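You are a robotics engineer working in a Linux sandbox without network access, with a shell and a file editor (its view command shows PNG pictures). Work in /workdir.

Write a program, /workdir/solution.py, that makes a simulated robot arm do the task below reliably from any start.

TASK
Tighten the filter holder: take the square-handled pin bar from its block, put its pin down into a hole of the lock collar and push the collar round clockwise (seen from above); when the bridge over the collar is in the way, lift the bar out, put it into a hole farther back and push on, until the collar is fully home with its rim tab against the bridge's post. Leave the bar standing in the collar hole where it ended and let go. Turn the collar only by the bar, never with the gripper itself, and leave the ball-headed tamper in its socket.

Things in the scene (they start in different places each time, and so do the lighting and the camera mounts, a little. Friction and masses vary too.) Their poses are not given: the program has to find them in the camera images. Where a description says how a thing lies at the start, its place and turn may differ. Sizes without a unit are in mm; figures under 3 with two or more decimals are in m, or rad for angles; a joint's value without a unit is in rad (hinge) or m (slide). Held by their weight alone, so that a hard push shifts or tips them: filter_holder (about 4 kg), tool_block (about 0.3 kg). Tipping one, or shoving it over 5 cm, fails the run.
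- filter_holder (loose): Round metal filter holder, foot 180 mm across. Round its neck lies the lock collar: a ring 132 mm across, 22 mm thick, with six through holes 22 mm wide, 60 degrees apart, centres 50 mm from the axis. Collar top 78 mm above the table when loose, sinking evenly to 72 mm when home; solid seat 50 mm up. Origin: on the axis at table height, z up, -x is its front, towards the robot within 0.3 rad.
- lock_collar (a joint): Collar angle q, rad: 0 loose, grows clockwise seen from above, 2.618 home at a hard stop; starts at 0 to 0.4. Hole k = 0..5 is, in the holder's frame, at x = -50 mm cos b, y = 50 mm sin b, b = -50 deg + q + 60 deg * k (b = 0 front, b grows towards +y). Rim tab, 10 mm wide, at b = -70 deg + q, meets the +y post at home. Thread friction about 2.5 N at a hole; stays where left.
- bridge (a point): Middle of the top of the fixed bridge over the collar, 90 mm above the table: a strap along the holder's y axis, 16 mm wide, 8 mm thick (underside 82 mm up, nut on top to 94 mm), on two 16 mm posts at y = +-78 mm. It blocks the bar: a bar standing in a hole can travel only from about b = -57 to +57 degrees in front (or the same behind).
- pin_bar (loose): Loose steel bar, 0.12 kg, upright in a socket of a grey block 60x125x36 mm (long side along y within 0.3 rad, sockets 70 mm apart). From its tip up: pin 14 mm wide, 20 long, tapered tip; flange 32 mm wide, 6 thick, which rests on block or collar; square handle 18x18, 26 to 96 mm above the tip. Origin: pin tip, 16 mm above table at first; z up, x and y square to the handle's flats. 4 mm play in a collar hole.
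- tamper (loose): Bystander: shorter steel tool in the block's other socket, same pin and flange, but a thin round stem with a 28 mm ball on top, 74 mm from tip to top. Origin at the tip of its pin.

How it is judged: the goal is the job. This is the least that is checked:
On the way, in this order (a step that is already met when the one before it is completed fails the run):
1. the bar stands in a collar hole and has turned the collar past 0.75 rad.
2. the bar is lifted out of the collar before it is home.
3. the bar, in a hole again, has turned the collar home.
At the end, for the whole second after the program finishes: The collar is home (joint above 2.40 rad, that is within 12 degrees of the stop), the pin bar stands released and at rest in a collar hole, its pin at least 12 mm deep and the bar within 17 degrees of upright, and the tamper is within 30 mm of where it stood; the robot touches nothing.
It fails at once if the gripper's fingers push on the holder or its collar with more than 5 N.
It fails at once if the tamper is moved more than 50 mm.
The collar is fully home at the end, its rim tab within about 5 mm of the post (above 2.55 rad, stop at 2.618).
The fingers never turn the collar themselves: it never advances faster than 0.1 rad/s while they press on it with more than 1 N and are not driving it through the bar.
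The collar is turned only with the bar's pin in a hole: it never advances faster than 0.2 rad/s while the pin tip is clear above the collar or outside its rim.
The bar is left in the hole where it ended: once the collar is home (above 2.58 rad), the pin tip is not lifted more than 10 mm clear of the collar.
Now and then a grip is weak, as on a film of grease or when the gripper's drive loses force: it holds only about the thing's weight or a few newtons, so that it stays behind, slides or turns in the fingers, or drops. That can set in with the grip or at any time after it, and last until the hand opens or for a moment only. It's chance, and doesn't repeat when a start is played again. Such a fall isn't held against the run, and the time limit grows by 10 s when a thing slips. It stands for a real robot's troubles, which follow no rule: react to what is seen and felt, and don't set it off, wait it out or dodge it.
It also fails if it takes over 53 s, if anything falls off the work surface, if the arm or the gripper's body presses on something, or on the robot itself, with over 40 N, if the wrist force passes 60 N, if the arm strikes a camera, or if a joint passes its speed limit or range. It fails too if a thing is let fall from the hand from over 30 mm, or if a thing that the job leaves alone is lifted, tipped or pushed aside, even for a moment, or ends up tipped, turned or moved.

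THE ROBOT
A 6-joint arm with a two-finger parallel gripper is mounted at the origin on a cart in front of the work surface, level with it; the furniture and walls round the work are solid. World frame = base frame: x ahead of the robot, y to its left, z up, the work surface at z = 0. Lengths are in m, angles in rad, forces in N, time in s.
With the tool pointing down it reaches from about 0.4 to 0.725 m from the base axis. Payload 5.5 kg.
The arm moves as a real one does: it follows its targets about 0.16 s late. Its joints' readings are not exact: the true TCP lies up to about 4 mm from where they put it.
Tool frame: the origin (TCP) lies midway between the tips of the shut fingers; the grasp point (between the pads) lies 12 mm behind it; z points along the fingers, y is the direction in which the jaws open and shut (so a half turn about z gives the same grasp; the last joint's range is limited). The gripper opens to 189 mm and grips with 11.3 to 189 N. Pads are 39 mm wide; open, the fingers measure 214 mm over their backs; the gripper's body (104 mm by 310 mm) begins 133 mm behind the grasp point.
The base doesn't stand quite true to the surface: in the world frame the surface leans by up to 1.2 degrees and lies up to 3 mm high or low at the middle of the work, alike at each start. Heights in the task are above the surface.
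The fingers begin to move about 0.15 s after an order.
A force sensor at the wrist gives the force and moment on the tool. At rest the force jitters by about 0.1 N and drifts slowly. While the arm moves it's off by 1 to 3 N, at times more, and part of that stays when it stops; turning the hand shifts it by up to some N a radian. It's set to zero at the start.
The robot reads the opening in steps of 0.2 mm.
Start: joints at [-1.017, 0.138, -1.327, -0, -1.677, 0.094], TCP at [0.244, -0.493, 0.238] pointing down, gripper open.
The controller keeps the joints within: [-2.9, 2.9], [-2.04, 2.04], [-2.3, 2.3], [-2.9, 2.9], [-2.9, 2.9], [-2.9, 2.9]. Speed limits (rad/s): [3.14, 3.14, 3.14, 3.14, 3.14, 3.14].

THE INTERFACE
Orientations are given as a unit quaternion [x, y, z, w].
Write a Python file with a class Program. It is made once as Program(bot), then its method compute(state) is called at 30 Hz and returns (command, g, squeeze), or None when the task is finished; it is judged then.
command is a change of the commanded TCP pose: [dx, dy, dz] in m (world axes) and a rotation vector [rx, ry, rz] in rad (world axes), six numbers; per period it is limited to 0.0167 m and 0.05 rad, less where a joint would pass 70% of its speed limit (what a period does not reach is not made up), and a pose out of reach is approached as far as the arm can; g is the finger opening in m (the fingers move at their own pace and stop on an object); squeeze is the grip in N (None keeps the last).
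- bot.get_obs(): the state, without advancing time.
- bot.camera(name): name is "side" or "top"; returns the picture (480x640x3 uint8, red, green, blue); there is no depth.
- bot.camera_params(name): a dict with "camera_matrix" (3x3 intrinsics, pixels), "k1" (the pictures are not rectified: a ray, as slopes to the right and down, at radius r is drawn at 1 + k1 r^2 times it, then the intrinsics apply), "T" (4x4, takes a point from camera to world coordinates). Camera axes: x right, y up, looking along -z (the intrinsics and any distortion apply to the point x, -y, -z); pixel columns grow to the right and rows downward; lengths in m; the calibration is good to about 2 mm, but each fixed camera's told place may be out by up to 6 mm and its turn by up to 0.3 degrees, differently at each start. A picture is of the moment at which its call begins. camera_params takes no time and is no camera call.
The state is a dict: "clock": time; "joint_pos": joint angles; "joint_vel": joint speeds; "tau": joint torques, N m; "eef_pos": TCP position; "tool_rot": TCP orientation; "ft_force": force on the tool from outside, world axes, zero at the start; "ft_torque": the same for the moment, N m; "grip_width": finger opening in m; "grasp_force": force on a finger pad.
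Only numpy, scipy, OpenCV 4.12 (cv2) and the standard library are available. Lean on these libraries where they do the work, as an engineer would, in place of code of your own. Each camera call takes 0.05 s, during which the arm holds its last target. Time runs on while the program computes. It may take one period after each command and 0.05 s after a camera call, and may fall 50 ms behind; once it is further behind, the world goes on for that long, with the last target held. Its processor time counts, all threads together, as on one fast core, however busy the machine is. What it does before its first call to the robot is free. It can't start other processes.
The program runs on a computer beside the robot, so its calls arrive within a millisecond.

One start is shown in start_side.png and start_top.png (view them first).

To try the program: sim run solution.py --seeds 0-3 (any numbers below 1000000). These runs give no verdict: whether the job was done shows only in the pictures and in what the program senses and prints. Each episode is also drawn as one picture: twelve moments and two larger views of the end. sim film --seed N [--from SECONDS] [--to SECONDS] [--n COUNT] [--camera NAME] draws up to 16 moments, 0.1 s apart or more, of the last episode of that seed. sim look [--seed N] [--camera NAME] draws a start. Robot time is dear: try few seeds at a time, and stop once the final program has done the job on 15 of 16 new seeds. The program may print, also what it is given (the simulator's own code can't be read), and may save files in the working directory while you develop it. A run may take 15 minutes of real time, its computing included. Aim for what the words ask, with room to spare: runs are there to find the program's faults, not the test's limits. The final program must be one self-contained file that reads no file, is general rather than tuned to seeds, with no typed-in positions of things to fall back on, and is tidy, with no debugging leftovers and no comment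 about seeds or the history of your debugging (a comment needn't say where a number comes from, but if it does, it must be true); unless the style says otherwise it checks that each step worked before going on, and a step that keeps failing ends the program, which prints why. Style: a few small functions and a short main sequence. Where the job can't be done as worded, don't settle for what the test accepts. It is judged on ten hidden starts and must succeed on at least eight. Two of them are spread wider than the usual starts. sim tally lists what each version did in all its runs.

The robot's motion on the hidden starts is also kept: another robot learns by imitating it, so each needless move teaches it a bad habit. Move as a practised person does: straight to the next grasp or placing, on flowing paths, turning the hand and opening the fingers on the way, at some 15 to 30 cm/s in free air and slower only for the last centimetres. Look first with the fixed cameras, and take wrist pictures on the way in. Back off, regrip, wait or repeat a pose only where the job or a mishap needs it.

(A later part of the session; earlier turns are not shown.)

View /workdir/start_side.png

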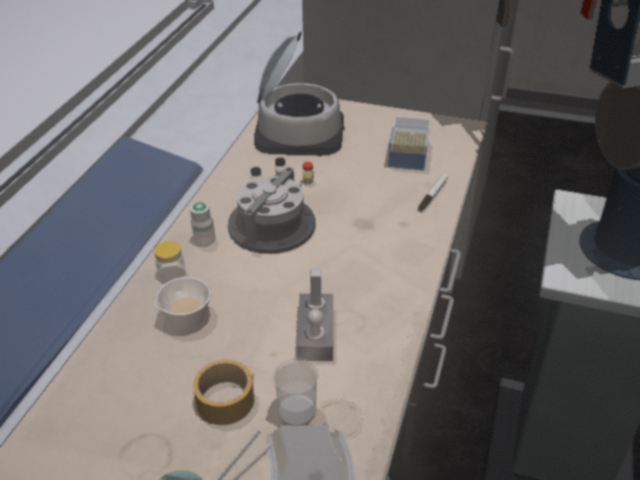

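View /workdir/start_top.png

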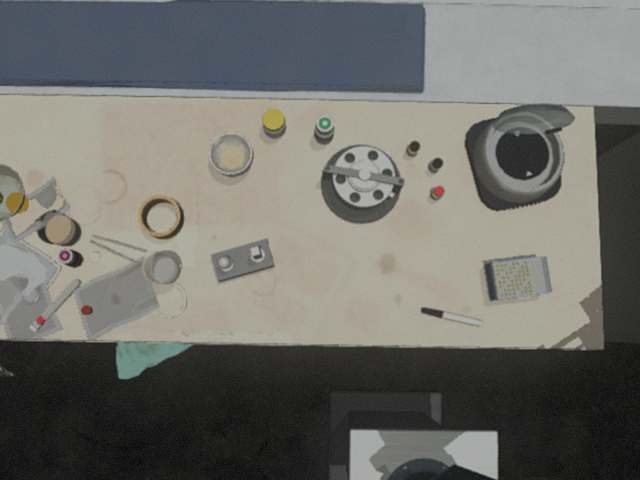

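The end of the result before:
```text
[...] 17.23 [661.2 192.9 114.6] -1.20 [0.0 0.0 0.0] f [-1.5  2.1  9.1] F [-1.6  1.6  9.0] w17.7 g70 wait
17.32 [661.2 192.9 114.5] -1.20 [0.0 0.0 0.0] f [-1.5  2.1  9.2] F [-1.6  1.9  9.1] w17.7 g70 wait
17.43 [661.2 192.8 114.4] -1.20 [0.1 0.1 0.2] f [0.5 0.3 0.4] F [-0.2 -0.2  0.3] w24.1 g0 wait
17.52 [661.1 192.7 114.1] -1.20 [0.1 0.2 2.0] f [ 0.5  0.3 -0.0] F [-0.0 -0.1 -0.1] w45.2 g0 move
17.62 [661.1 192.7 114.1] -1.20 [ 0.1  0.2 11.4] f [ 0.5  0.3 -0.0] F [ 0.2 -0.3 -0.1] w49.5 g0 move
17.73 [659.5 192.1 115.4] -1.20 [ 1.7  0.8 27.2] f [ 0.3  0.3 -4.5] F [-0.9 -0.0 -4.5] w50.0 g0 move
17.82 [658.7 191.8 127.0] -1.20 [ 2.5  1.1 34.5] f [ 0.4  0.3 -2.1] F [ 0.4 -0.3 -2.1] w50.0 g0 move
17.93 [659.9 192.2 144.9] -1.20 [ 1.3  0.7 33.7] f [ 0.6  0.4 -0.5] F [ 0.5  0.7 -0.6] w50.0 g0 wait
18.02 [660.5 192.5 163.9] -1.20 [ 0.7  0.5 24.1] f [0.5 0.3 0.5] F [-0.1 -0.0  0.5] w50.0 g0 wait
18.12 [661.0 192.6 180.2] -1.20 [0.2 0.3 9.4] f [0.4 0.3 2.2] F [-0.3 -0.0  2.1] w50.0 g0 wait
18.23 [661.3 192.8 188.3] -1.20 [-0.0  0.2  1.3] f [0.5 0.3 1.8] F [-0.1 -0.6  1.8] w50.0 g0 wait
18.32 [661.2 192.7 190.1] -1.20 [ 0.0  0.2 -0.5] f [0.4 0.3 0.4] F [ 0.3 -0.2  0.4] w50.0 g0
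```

```bash
cd /workdir; cat > kin.py <<'E'
import pickle,numpy as np
from scipy.optimize import least_squares
L={s:pickle.load(open(f'data/r{s}.pkl','rb'))[0] for s in (0,1)}
Q=np.array([l['joint_pos'] for s in L for l in L[s]]);P=np.array([l['eef_pos'] for s in L for l in L[s]])
def fk(q,p):
    a=q[...,1];b=a-q[...,2];c=b-q[...,4]
    r=p[0]+p[1]*np.sin(a)+p[2]*np.cos(a)+p[3]*np.sin(b)+p[4]*np.cos(b)+p[5]*np.sin(c)
    z=p[6]+p[1]*np.cos(a)-p[2]*np.sin(a)+p[3]*np.cos(b)-p[4]*np.sin(b)+p[5]*np.cos(c)
    return np.stack([r*np.cos(q[...,0])-p[7]*np.sin(q[...,0]),r*np.sin(q[...,0])+p[7]*np.cos(q[...,0]),z],-1)
r=least_squares(lambda p:(fk(Q,p)-P).ravel(),[0,.4,0,.4,0,.4,.3,0]);p=r.x
np.set_printoptions(precision=4,suppress=True,linewidth=180);print(p,np.abs(r.fun).max(), np.ptp(Q[:,3]))
def ik(x,q0):
    full=lambda u:np.array([u[0],u[1],u[2],0,u[1]-u[2]-np.pi,u[0]-x[3]])
    return full(least_squares(lambda u:fk(full(u),p)-x[:3],q0[:3]).x)
for s in L:
  print()
  for l in L[s][120:480:5]:
    print('%.2f'%l['clock'],((ik(l['sent'],l['joint_pos'])-l['joint_pos'])*1000).round(1),(l['joint_vel']*1000).round(0),l['tau'].round(1),l['where'])
E
python3 kin.py; python3 -c "import matplotlib" 
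```

View /workdir/pics/film_7_0.png

```text
[ 0.      0.3725 -0.      0.4993  0.      0.4765  0.2933 -0.0514] 0.00014703749549088707 0.00048010111843395235

4.72 [66.9 23.   8.2 -0.1 17.4 34.1] [360. 102.  30.  -0.  72. 182.] [ 11.8 -56.8  68.1  -3.9   3.7   0.7] swing/move
4.89 [59.9 22.1  6.9 -0.1 17.8 30.6] [357. 103.  14.  -2.  87. 177.] [ 10.9 -58.   68.2  -3.9   3.6   0.7] calibrate/wait
5.16 [ 8.   5.3  2.8 -0.1  4.1  4.7] [81. 38. 23.  1. 25. 44.] [  5.1 -62.1  69.2  -3.9   3.3   0.6] grip/move
5.33 [  0.2  -2.6 -22.   -0.1  19.5  -0.6] [ 9.  5.  1.  1. 37.  6.] [  9.1 -62.2  56.3  -4.    4.2   0.6] grip/move
5.49 [ -3.5  -9.8 -59.6  -0.1  44.7  -4.2] [  -1.  -10. -268.   -2.  208.    0.] [  -2.7 -113.8   16.1   -4.     4.2   -0. ] grip/move
5.66 [ -3.6  -4.  -44.7  -0.1  40.6  -2.6] [ -10.  -30. -279.    2.  237.  -19.] [ -12.1 -113.1   20.7   -4.1    3.9   -0.6] grip/move
5.83 [ -1.7   1.7 -35.   -0.1  36.9  -0.8] [  -9.    1. -204.    1.  206.   -6.] [ -11.4 -111.4   20.4   -4.1    3.9   -0.6] grip/wait
5.99 [ -0.5   4.8 -22.1  -0.1  25.2  -0.2] [  -6.    1. -160.    2.  180.   -1.] [-11.4 -81.7  21.5  -4.1   3.7  -0.6] grip/wait
6.16 [ 0.1  4.7 -5.2 -0.1  6.3  0. ] [ -1.  12. -56.   1.  63.  -1.] [-11.6 -59.6  22.2  -4.2   3.4  -0.7] grip/wait
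6.33 [ 0.2  2.5 -1.1 -0.1  1.5  0.1] [ 0. 12. -8. -0.  6.  1.] [-11.5 -60.1  21.7  -4.2   3.6  -0.7] grip/wait
6.49 [ 0.3  1.1 -0.6 -0.1  0.9  0.1] [-2.  4. -1.  6. 17.  4.] [-11.6 -59.5  21.7  -4.2   3.7  -0.7] grip/wait
6.66 [ 0.3  0.8  0.7 -0.1 -0.8  0.1] [ 0. -0.  0. -0. -2.  1.] [-11.5 -55.1  21.3  -4.3   3.6  -0.7] lift_out/move
6.83 [  0.3  -3.1  24.2  -0.1 -28.2   0.1] [-0. -1.  0.  0. -0.  0.] [-11.5 -66.1  48.   -4.3  -4.1  -0.7] lift_out/move
6.99 [  0.3  -7.5  63.9  -0.1 -62.5   0.1] [  -0.   -1.  264.    1. -289.    0.] [ -11.4 -114.8   76.3   -4.3   -4.7   -0.7] lift_out/move
7.16 [  0.3  -4.1  63.3  -0.1 -59.4   0.1] [  -1.   -9.  359.    0. -362.    0.] [ -11.4 -112.2   71.1   -4.3   -4.5   -0.7] lift_out/wait
7.33 [-10.3  -8.   25.6  -0.1 -27.2 -25.1] [ -12.  -10.  210.   -1. -201.  -35.] [ -14.  -111.9   66.9   -4.4   -3.6   -0.7] swing/move
7.49 [ -43.7  -19.6   19.    -0.2  -34.9 -104.3] [-161.  -74.  110.   -1. -177. -406.] [ -20.3 -117.4   70.8   -4.4   -4.7   -1. ] swing/move
7.66 [ -61.   -28.9  -14.5   -0.1  -11.8 -146.9] [-307. -134.   10.    1. -134. -740.] [ -16.  -112.1   65.5   -4.4   -3.7   -1. ] swing/move
7.83 [ -65.1  -32.8  -47.3   -0.1    7.  -158.8] [-355. -169. -147.    1.   -2. -858.] [ -13.6 -107.4   16.4   -4.4   -3.4   -1. ] swing/move
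7.99 [ -65.5  -33.3  -52.8   -0.1   16.7 -160.6] [-362. -174. -231.    1.   47. -881.] [ -12.8 -109.8   20.    -4.5    4.3   -1. ] swing/move
8.16 [ -67.2  -33.7  -54.1   -0.1   17.6 -165. ] [-361. -172. -235.   -1.   62. -886.] [ -13.1 -108.2   20.1   -4.5    3.7   -1. ] swing/move
8.32 [ -73.6  -36.3  -64.8   -0.1   25.6 -180.1] [-395. -186. -268.    2.   83. -967.] [ -14.6 -106.2   19.    -4.5    3.8   -1.1] swing/move
8.49 [ -56.1  -26.9  -61.    -0.1   30.9 -137.9] [-383. -174. -319.   -3.  144. -917.] [  -9.8 -101.1   19.1   -4.6    4.    -0.9] calibrate/wait
8.76 [ -4.7  -4.  -15.4  -0.1   8.9 -15.1] [ -58.  -29.  -83.    2.   52. -158.] [ -8.8 -99.6  21.9  -4.7   3.7  -0.6] move
8.93 [ -0.6  -1.8 -22.3  -0.1  19.2  -2. ] [ -7. -12. -68.  -1.  50. -29.] [-11.4 -99.1  20.4  -4.8   4.1  -0.6] move
9.09 [ -0.3  -0.5 -34.5  -0.1  33.3  -0. ] [   2.   -5. -171.   -0.  161.   -4.] [-12.  -98.6  19.3  -5.    4.2  -0.6] lower/move
9.26 [ -0.1   0.6 -24.9  -0.1  25.6   0.2] [   0.   -1. -164.   -0.  165.    1.] [-12.  -97.8  22.1  -5.1   3.7  -0.7] lower/move
9.43 [  0.1   1.9 -17.   -0.1  18.5   0.2] [   1.   -1. -101.   -1.  107.    1.] [-12.  -87.4  22.   -5.3   3.7  -0.6] lower/move
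9.59 [  0.2   3.5 -15.4  -0.1  17.2   0.2] [ -1.   0. -82.   1.  91.  -1.] [-12.  -68.4  21.5  -5.4   3.8  -0.6] lower/move
9.76 [  0.2   5.2 -14.9  -0.1  16.9   0.2] [ -0.  11. -75.  -1.  90.   1.] [-12.  -46.6  20.5  -5.6   3.8  -0.6] lower/move
9.93 [ 0.2  1.9  5.2 -0.  -5.6  3.2] [  1.  -2. -28.  -2.  39.   0.] [-12.1 -33.9   9.2  -5.7   6.7  -0.6] push
10.09 [  7.1  -1.4   7.5  -0.1 -11.   94. ] [  0.  -1.  -1.   2. -13. 220.] [ -3.1 -57.   46.8  -5.7  -3.5   1.1] push
10.26 [ 17.7  -0.1  10.7  -0.1  -7.2 190.9] [ 54.  -8.   6.  -3. -37. 885.] [ 12.2 -70.6  62.6  -5.7  -3.2   1.3] push
10.43 [ 19.6   6.3  17.2  -0.   -6.9 211.7] [  76.    2.   26.    1.  -11. 1120.] [ 12.6 -46.1  69.   -5.6  -4.8   1.1] push
10.59 [ 18.8  12.5  23.6  -0.   -7.6 213.7] [  77.   49.   61.    1.  -16. 1151.] [ 12.3 -47.8  69.3  -5.6  -4.    1.1] push
10.76 [ 17.3  17.   29.9  -0.1  -8.  212.5] [  68.   77.   91.    2.  -26. 1147.] [ 11.9 -48.8  71.1  -5.6  -2.6   1.1] push
10.93 [ 15.4  20.5  35.3  -0.1  -8.2 210.8] [  59.   99.  123.    1.  -33. 1140.] [ 10.7 -50.2  73.   -5.5  -1.2   1.1] push
11.09 [ 13.4  23.   39.2  -0.2  -8.4 209.2] [  50.  112.  145.    2.  -34. 1129.] [  9.2 -51.6  74.2  -5.5  -0.2   1.1] push
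11.26 [ 10.7  22.7  39.4  -0.2  -8.6 185.4] [  41.  126.  164.    2.  -39. 1101.] [  7.7 -53.1  74.3  -5.5  -0.1   1. ] push
11.43 [ 7.4  8.4 20.6 -0.2 -4.8 71.1] [ 20.  76. 101.  -0. -17. 638.] [  7.5 -57.5  71.9  -5.5  -1.1   0.5] push
11.59 [ 5.4  1.8 10.5 -0.1 -3.1 14.2] [ 15.  12.  47.  -0. -10. 143.] [ 10.8 -57.3  72.1  -5.5  -2.5   0.6] push
11.76 [ 2.8  1.   4.1 -0.  -1.4  2.8] [ 11.   4.  27.  -2. -10.  24.] [ 12.3 -55.   70.1  -5.5  -3.    0.6] push
11.93 [ 0.9  0.7  1.4 -0.  -0.3  0.6] [ 4.  5. 13.  1. -4.  3.] [ 12.1 -55.2  70.2  -5.4  -3.    0.6] push
12.09 [ 0.   0.5  0.3 -0.1  0.3  0. ] [ 2.  2.  6.  3. -2.  0.] [ 12.  -55.4  70.3  -5.4  -3.    0.6] push
12.26 [ -0.2  -1.9   1.1  -0.1  -3.2 -10. ] [-1.  2.  3. -1. -0. -1.] [ 10.9 -57.7  70.2  -5.3  -3.7   0.4] lift_out/move
12.43 [ -0.9  -9.1  25.8  -0.1 -32.9 -37.1] [   1.   -1.   62.    0.  -95. -183.] [   7.6 -101.7   72.5   -5.3   -4.8   -0.8] lift_out/move
12.59 [ -1.   -4.   64.7  -0.1 -64.2 -11.4] [  -0.  -34.  296.    2. -310. -121.] [   3.2 -109.4   75.5   -5.3   -4.9   -0.6] lift_out/wait
12.76 [ -1.2   2.6  54.7  -0.1 -50.5  -5.4] [  -1.   -1.  387.   -0. -360.  -21.] [  3.2 -84.7  70.8  -5.4  -4.1  -0.6] swing/move
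12.93 [ -6.4  -6.7  -5.7  -0.1  -3.2 -97.1] [  -2.   -2.  114.    1. -116. -240.] [ -6.9 -75.8  62.1  -5.4  -3.1  -1.1] swing/move
13.09 [ -13.8  -21.   -42.1   -0.1   18.  -200.8] [ -43.  -85.  -81.    0.   -1. -948.] [ -13.5 -105.3   16.4   -5.4    2.4   -1.3] swing/move
13.26 [ -15.3  -22.7  -49.    -0.1   23.8 -223.8] [  -61.  -103.  -198.     1.    91. -1201.] [ -12.4 -106.    20.2   -5.4    3.8   -1.2] swing/move
13.43 [ -15.6  -22.1  -48.4   -0.1   23.7 -227.3] [  -66.  -104.  -199.    -0.    96. -1242.] [ -12.2 -104.7   20.6   -5.4    3.8   -1.1] swing/move
13.59 [ -15.9  -21.3  -47.1   -0.1   23.3 -227.9] [  -67.  -102.  -194.     0.    93. -1249.] [ -12.2 -103.5   20.7   -5.4    3.8   -1.1] swing/move
13.76 [ -14.8  -18.8  -46.3   -0.1   25.  -204.6] [  -67.   -96.  -187.    -2.    91. -1232.] [ -12.1 -102.    20.6   -5.5    3.9   -1.1] move
13.93 [ -7.7  -8.4 -47.7  -0.1  36.5 -76. ] [ -39.  -57. -190.   -1.  132. -722.] [-10.7 -97.4  19.6  -5.5   4.3  -0.5] move
14.09 [ -4.   -2.2 -42.4  -0.1  37.3 -12.3] [ -13.  -11. -218.    0.  205. -144.] [-12.1 -98.6  19.5  -5.6   4.1  -0.6] lower/move
14.26 [ -1.9  -0.3 -25.   -0.1  23.8  -1.5] [ -10.   -1. -156.   -1.  150.  -20.] [ -11.8 -101.8   22.6   -5.7    3.7   -0.6] lower/move
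14.43 [ -0.5   1.2 -17.8  -0.1  18.7  -0. ] [  -5.   -0. -100.    2.  104.   -4.] [-11.8 -95.9  21.8  -5.8   3.8  -0.6] lower/move
14.59 [  0.1   3.  -15.7  -0.1  17.4   0.2] [ -2.  -0. -85.   0.  93.  -1.] [-11.9 -79.9  21.5  -5.9   3.8  -0.7] lower/move
14.76 [  0.2   5.1 -14.6  -0.1  16.8   0.2] [  1.   2. -81.  -1.  89.   0.] [-11.9 -51.9  21.5  -6.1   3.8  -0.6] lower/move
14.93 [  3.1   1.6   8.4  -0.  -10.2  41.9] [-0. -1. -1. -2.  1. -1.] [-10.5 -55.1  41.3  -6.1  -0.5   0.3] push
15.09 [ 14.5   5.9  17.   -0.1 -12.3 164.4] [ 21.   0.  15.   0. -52. 644.] [ 13.7 -59.9  62.9  -6.1  -5.1   1.2] push
15.26 [ 18.1  13.1  22.4  -0.1  -7.7 206.6] [  67.   37.   60.   -5.  -18. 1065.] [ 11.  -47.2  69.   -6.   -3.9   1.2] push
15.43 [ 17.6  18.2  28.4  -0.1  -7.7 211.9] [  68.   68.   86.    1.  -22. 1137.] [ 12.  -48.6  70.9  -6.   -2.8   1.1] push
15.59 [ 15.7  22.7  34.5  -0.1  -8.8 211. ] [  62.   95.  119.   -1.  -28. 1139.] [ 11.3 -49.4  71.7  -6.   -2.4   1.1] push
15.76 [ 13.5  26.6  39.6  -0.1  -9.7 208.9] [  51.  115.  151.    0.  -39. 1128.] [ 11.  -47.7  70.3  -6.   -1.6   1.1] push
15.93 [ 10.9  27.5  41.4  -0.1 -10.7 191.7] [  37.  129.  176.    0.  -48. 1104.] [ 10.  -46.8  68.9  -5.9  -0.9   1. ] push
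16.09 [  7.8  17.6  29.1  -0.1  -8.5 108.6] [ 20. 100. 135.   1. -38. 772.] [  9.2 -51.4  68.4  -5.9  -1.2   0.7] push
16.26 [ 6.3 12.6 22.  -0.1 -6.4 67.4] [ 10.  53.  74.   1. -21. 399.] [  9.4 -53.3  69.6  -5.9  -1.9   0.7] push
16.43 [ 5.8 12.1 21.  -0.1 -6.  60.2] [  5.  44.  60.   1. -16. 318.] [  9.4 -53.2  69.7  -5.9  -1.9   0.8] push
16.59 [ 5.6 12.2 20.9 -0.1 -5.9 59.1] [  4.  43.  60.  -0. -14. 304.] [  9.1 -53.   69.3  -5.9  -1.8   0.7] push
16.76 [ 5.4 12.3 21.1 -0.1 -5.9 58.8] [  3.  44.  62.  -1. -28. 303.] [  9.  -52.8  69.3  -5.9  -1.3   0.8] push

4.82 [ -3.4   8.7 -30.5  -0.1  39.4  -2.5] [ -30.   46. -180.    1.  222.  -25.] [-10.7 -30.6  20.4  -4.1   3.9  -0.6] grip/move
4.98 [ -0.7   9.9 -27.2  -0.1  37.4  -0.4] [  -8.   51. -156.   -1.  205.   -5.] [-11.2 -30.1  19.8  -4.2   3.9  -0.7] grip/wait
5.15 [  0.1   6.4 -15.1  -0.1  21.7   0.1] [  -4.   49. -120.    0.  165.   -2.] [-11.3 -32.4  21.2  -4.2   3.5  -0.6] grip/wait
5.32 [ 0.3  1.3 -3.  -0.1  4.8  0.2] [ -1.  13. -29.   0.  47.  -0.] [-11.3 -33.   21.6  -4.2   3.4  -0.6] grip/wait
5.48 [ 0.3  0.5 -0.9 -0.1  1.4  0.2] [-1.  1. -6. -1.  5. -5.] [-11.4 -31.3  20.5  -4.3   3.6  -0.7] grip/wait
5.65 [ 0.3  0.4 -0.7 -0.1  0.9  0.2] [ 0.  1. -1. -2.  0. -0.] [-11.4 -30.3  19.9  -4.3   3.7  -0.7] lift_out/move
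5.82 [  0.3  -3.7   8.4  -0.1 -12.3   0.2] [ 1. -1. -1. -0.  0. -1.] [-11.4 -35.9  25.6  -4.3   1.6  -0.7] lift_out/move
5.98 [  0.3 -17.5  44.7  -0.1 -53.3   0.2] [   1.  -33.  107.   -0. -226.   -1.] [-11.3 -92.5  78.7  -4.4  -4.5  -0.7] lift_out/move
6.15 [  0.3 -16.3  57.7  -0.1 -66.5   0.2] [  -0.  -88.  287.   -1. -354.   -1.] [-11.3 -79.4  70.5  -4.5  -4.9  -0.7] lift_out/wait
6.32 [ -5.6  -4.1  42.   -0.1 -40.4 -24.8] [   1.  -48.  246.    0. -285.  -23.] [-13.9 -75.2  67.7  -4.5  -3.8  -0.7] swing/move
6.48 [ -37.9   24.3   79.8   -0.1  -53.5 -163. ] [-127.   16.  314.    1. -243. -564.] [-17.1 -24.9  75.6  -4.6  -4.4  -1.3] swing/move
6.65 [ -58.9   47.    79.7   -0.1  -34.6 -254.2] [ -289.   198.   477.    -1.  -272. -1247.] [-15.7 -25.1  70.1  -4.6  -3.6  -1.4] swing/move
6.82 [ -65.    53.8   63.6   -0.1  -12.5 -280.1] [ -351.   265.   359.    -0.   -96. -1506.] [-14.1 -30.2  69.5  -4.7  -3.6  -1.3] swing/move
6.98 [ -65.7   55.1   62.8   -0.1   -9.9 -284.1] [ -361.   277.   333.     0.   -57. -1554.] [-13.6 -35.4  71.4  -4.7  -3.9  -1.2] swing/move
7.15 [ -65.7   55.9   63.6   -0.1   -9.7 -284.5] [ -361.   286.   341.    -0.   -56. -1561.] [-13.7 -38.4  71.7  -4.8  -4.   -1.3] swing/move
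7.32 [ -62.4   54.1   47.6   -0.1    4.4 -281.3] [ -359.   284.   305.     2.   -17. -1559.] [-13.6 -40.1  69.2  -4.8  -3.6  -1.2] calibrate/wait
7.53 [-17.4  18.8  13.3  -0.1   9.2 -85.6] [-177.  145.  107.   -1.   28. -788.] [ -4.4 -54.8  70.3  -4.8   3.5  -0.3] calibrate
7.75 [-1.2  4.5 -5.  -0.1 12.  -8.9] [ -17.   26.   16.    1.   31. -107.] [-10.6 -48.   68.3  -5.    3.7  -0.6] move
7.92 [ -0.2   2.1 -34.2  -0.1  30.6  -1. ] [ -1.   5. -40.   0. 129. -15.] [-11.9 -43.9  15.4  -5.2   4.1  -0.6] lower/move
8.08 [ -0.2   1.9 -34.2  -0.1  30.4   0. ] [   0.   14. -198.    1.  177.   -3.] [-12.1 -48.   20.9  -5.4   4.   -0.6] lower/move
8.25 [ -0.    1.3 -20.7  -0.1  20.3   0.2] [  -1.    9. -130.   -1.  126.    1.] [-12.  -49.2  22.5  -5.7   3.7  -0.6] lower/move
8.42 [  0.1   1.6 -16.5  -0.1  17.5   0.2] [ -1.   6. -93.   1.  95.  -1.] [-12.  -48.   21.6  -5.9   3.8  -0.6] lower/move
8.58 [  0.2   1.9 -15.3  -0.1  16.9   0.2] [  1.  10. -81.   0.  89.   1.] [-12.  -47.8  21.4  -6.1   3.8  -0.6] lower/move
8.75 [  0.2   2.2 -14.2  -0.1  16.3   0.2] [ -1.  10. -78.  -0.  89.   1.] [-12.  -47.9  21.4  -6.3   3.8  -0.6] lower/move
8.92 [ 0.8 -3.6  0.2  0.3 -4.1 21.2] [-1. -1. -1. -2. -0.  2.] [-11.5 -49.3  19.   -6.    5.1  -0.4] push
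9.08 [  9.  -17.4 -13.3   0.2  -5.3 142.6] [  2. -30. -22.   0.   2. 484.] [  4.  -94.1  15.1  -6.   -2.7   1.2] push
9.25 [ 17.2 -20.9 -19.6   0.3  -0.9 202.4] [  48.  -82.  -99.   -1.   -0. 1016.] [ 12.8 -99.3  20.5  -5.9  -2.7   1.2] push
9.42 [ 19.9 -17.2 -16.    0.2   2.5 213.7] [  75.  -71.  -94.    3.   -0. 1138.] [ 12.5 -96.6  20.5  -5.9   2.1   1.1] push
9.58 [ 20.9 -12.3  -9.9   0.2   3.2 215.9] [  84.  -48.  -66.    1.   14. 1159.] [ 12.6 -95.5  21.4  -5.9   3.6   1.1] push
9.75 [ 21.2  -7.2  -3.3   0.2   2.4 216.3] [  84.  -17.  -31.    1.    2. 1164.] [ 12.9 -95.2  22.4  -5.8   4.5   1.1] push
9.92 [ 20.8  -2.5   2.8   0.2   2.  216. ] [  84.   -1.    1.    1.   -1. 1164.] [ 12.7 -89.   24.5  -5.8   5.4   1.1] push
10.08 [ 19.8   6.3  13.1   0.2  -0.  215.1] [  81.    0.   -2.   -1.    7. 1159.] [ 12.2 -43.1  48.3  -5.8   4.1   1.1] push
10.25 [ 16.   11.   22.7   0.2  -2.5 173.9] [  71.   60.   65.    2.   -1. 1102.] [ 12.1 -44.2  68.9  -5.7   1.8   0.9] push
10.42 [ 8.3  3.6 14.5  0.2 -2.8 53.9] [ 32.  38.  43.   1.  -1. 514.] [ 10.2 -47.8  69.4  -5.7  -0.6   0.5] push
10.58 [ 5.1 -0.3  8.3  0.2 -2.  10.5] [ 21.   7.  37.  -2. -21. 101.] [ 10.2 -49.3  73.3  -5.5  -1.4   0.6] push
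10.75 [ 3.6 -2.2  3.3  0.2 -0.2  3.7] [ 7. -1.  1.  3. -0. 16.] [ 10.3 -57.5  69.8  -5.5  -0.8   0.6] push
10.92 [ 2.3 -2.4  2.2  0.2 -0.2  1.6] [10.  1. 11. -1. -2.  9.] [ 10.7 -74.4  71.1  -5.2  -1.6   0.6] push
11.08 [ 1.2 -3.1 -0.2  0.2  0.   1. ] [5. 0. 7. 1. 0. 4.] [ 10.3 -91.   71.3  -5.   -2.5   0.6] push
11.25 [ 0.6 -2.8 -0.8  0.2  0.4  0.7] [  5. -12.   1.   0.  -4.   2.] [ 10.7 -98.6  70.8  -4.7  -2.5   0.6] push
11.42 [ 0.3 -1.1 -0.8  0.2  0.5  0.4] [ 1. -7. -0. -0.  1. -1.] [ 10.9 -97.7  70.7  -4.4  -2.9   0.6] push
11.58 [ 0.3 -0.3 -0.8  0.2  0.5  0.3] [-1. -2. -0.  1.  1.  1.] [ 10.9 -97.8  70.8  -4.1  -3.4   0.7] push
11.75 [ 0.3 -0.1 -0.8  0.2  0.8  0.3] [ 0. -1. -0.  0. -1. -0.] [ 10.7 -97.5  70.8  -3.8  -3.1   0.6] push
11.92 [ 0.2  0.  -0.8  0.2  0.9  0.3] [-0. -1.  0.  2.  1. -0.] [ 10.7 -97.7  70.9  -3.6  -3.3   0.6] push
12.08 [ 0.2  0.  -0.8  0.2  0.8  0.3] [-0.  1. -1.  0. -1. -0.] [ 10.8 -97.7  70.9  -3.3  -3.3   0.6] push
12.25 [ 0.2  0.  -0.8  0.2  0.9  0.3] [ 2. -0.  2. -0. -0. -1.] [ 10.8 -97.7  71.   -3.   -3.4   0.7] push
12.42 [ 0.2  0.  -0.8  0.2  0.9  0.3] [ 1. -1. -1.  1.  2. -1.] [ 10.7 -97.7  71.   -2.7  -3.5   0.6] push
12.58 [ 0.2  0.  -0.8  0.2  0.8  0.3] [-0.  0. -1.  1.  1. -1.] [ 10.7 -97.7  71.1  -2.4  -3.6   0.7] push
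12.75 [ 0.2  0.  -0.8  0.2  0.9  0.3] [-1.  1.  2.  1. -2. -1.] [ 10.8 -97.7  71.2  -2.2  -3.6   0.6] push
12.92 [ 0.2  0.  -0.8  0.2  0.9  0.3] [-0.  2.  1.  1.  0.  0.] [ 10.8 -97.7  71.2  -1.9  -3.7   0.6] push
13.08 [ 0.2  0.  -0.8  0.2  0.9  0.3] [-1.  0. -0.  0. -1. -0.] [ 10.7 -97.7  71.2  -1.9  -3.7   0.6] push
13.25 [ 0.2  0.  -0.8  0.2  0.9  0.3] [-1.  0.  1. -1. -0. -1.] [ 10.8 -97.8  71.2  -1.9  -3.7   0.6] push
13.42 [ 0.2  0.  -0.8  0.2  0.9  0.3] [-1.  0. -0. -0.  1.  1.] [ 10.8 -97.7  71.2  -1.9  -3.7   0.6] push
13.58 [ 0.2  0.  -0.8  0.2  0.9  0.3] [-0.  0.  1.  2.  2.  0.] [ 10.7 -97.7  71.2  -1.9  -3.7   0.6] push
13.75 [ 0.2  0.  -0.8  0.2  0.9  0.3] [-0.  0. -1. -1.  2.  1.] [ 10.8 -97.8  71.2  -1.9  -3.7   0.6] push
13.92 [ -1.   -1.   -1.5   0.2   0.8 -14.2] [-0.  1.  1.  1. -8.  0.] [  8.8 -98.6  73.1  -1.9  -3.4   0.4] lower/move
14.08 [ -3.3  -1.7 -11.1   0.2   8.9 -46.3] [  -1.  -14.    1.   -0.    1. -229.] [ -2.8 -97.9  56.6  -1.6  -1.5  -0.8] lower/move
14.25 [ -3.5   0.9 -21.7   0.2  19.  -26. ] [  -9.   -2.  -64.    1.   86. -186.] [-11.7 -93.3  19.4  -1.3   5.5  -0.7] lower/move
14.42 [-0.   6.2  9.6  0.2 -8.3  6.9] [-0. -1.  1. -1. -0.  2.] [ -5.5 -57.1  54.9  -1.2   0.   -0.1] wait
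14.58 [ 0.   5.7  6.6  0.2 -5.4  4.1] [ -2.  12.  32.   1. -36.  26.] [ -3.6 -43.8  67.7  -1.2  -3.7   0.7] move
14.75 [  0.   -0.6  27.1   0.2 -29.4   1.7] [  0.   8.  69.  -0. -80.   7.] [ -5.  -49.2  72.1  -0.9  -4.5   0.6] move
14.92 [  0.   -4.4  56.3   0.2 -59.2   0.9] [  -2.    0.  265.   -2. -286.    4.] [ -5.9 -76.6  73.8  -0.7  -4.8   0.7] move
15.08 [  0.   -3.5  53.9   0.2 -53.5   0.8] [  -0.    0.  339.    0. -345.    0.] [ -6.  -91.7  70.8  -0.6  -4.3   0.7] wait
15.25 [  0.   -3.   15.    0.2 -15.    0.8] [   1.    2.  177.    0. -169.    0.] [ -6.5 -95.2  64.7  -0.5  -3.3   0.7] wait
15.42 [ 0.  -2.   1.1  0.2 -1.4  0.3] [  1.  -7.  26.  -0. -26.   0.] [ -7.3 -95.5  67.4  -0.2  -3.7   0.7] 
Traceback (most recent call last):
  File "<string>", line 1, in <module>
    import matplotlib
ModuleNotFoundError: No module named 'matplotlib'
```

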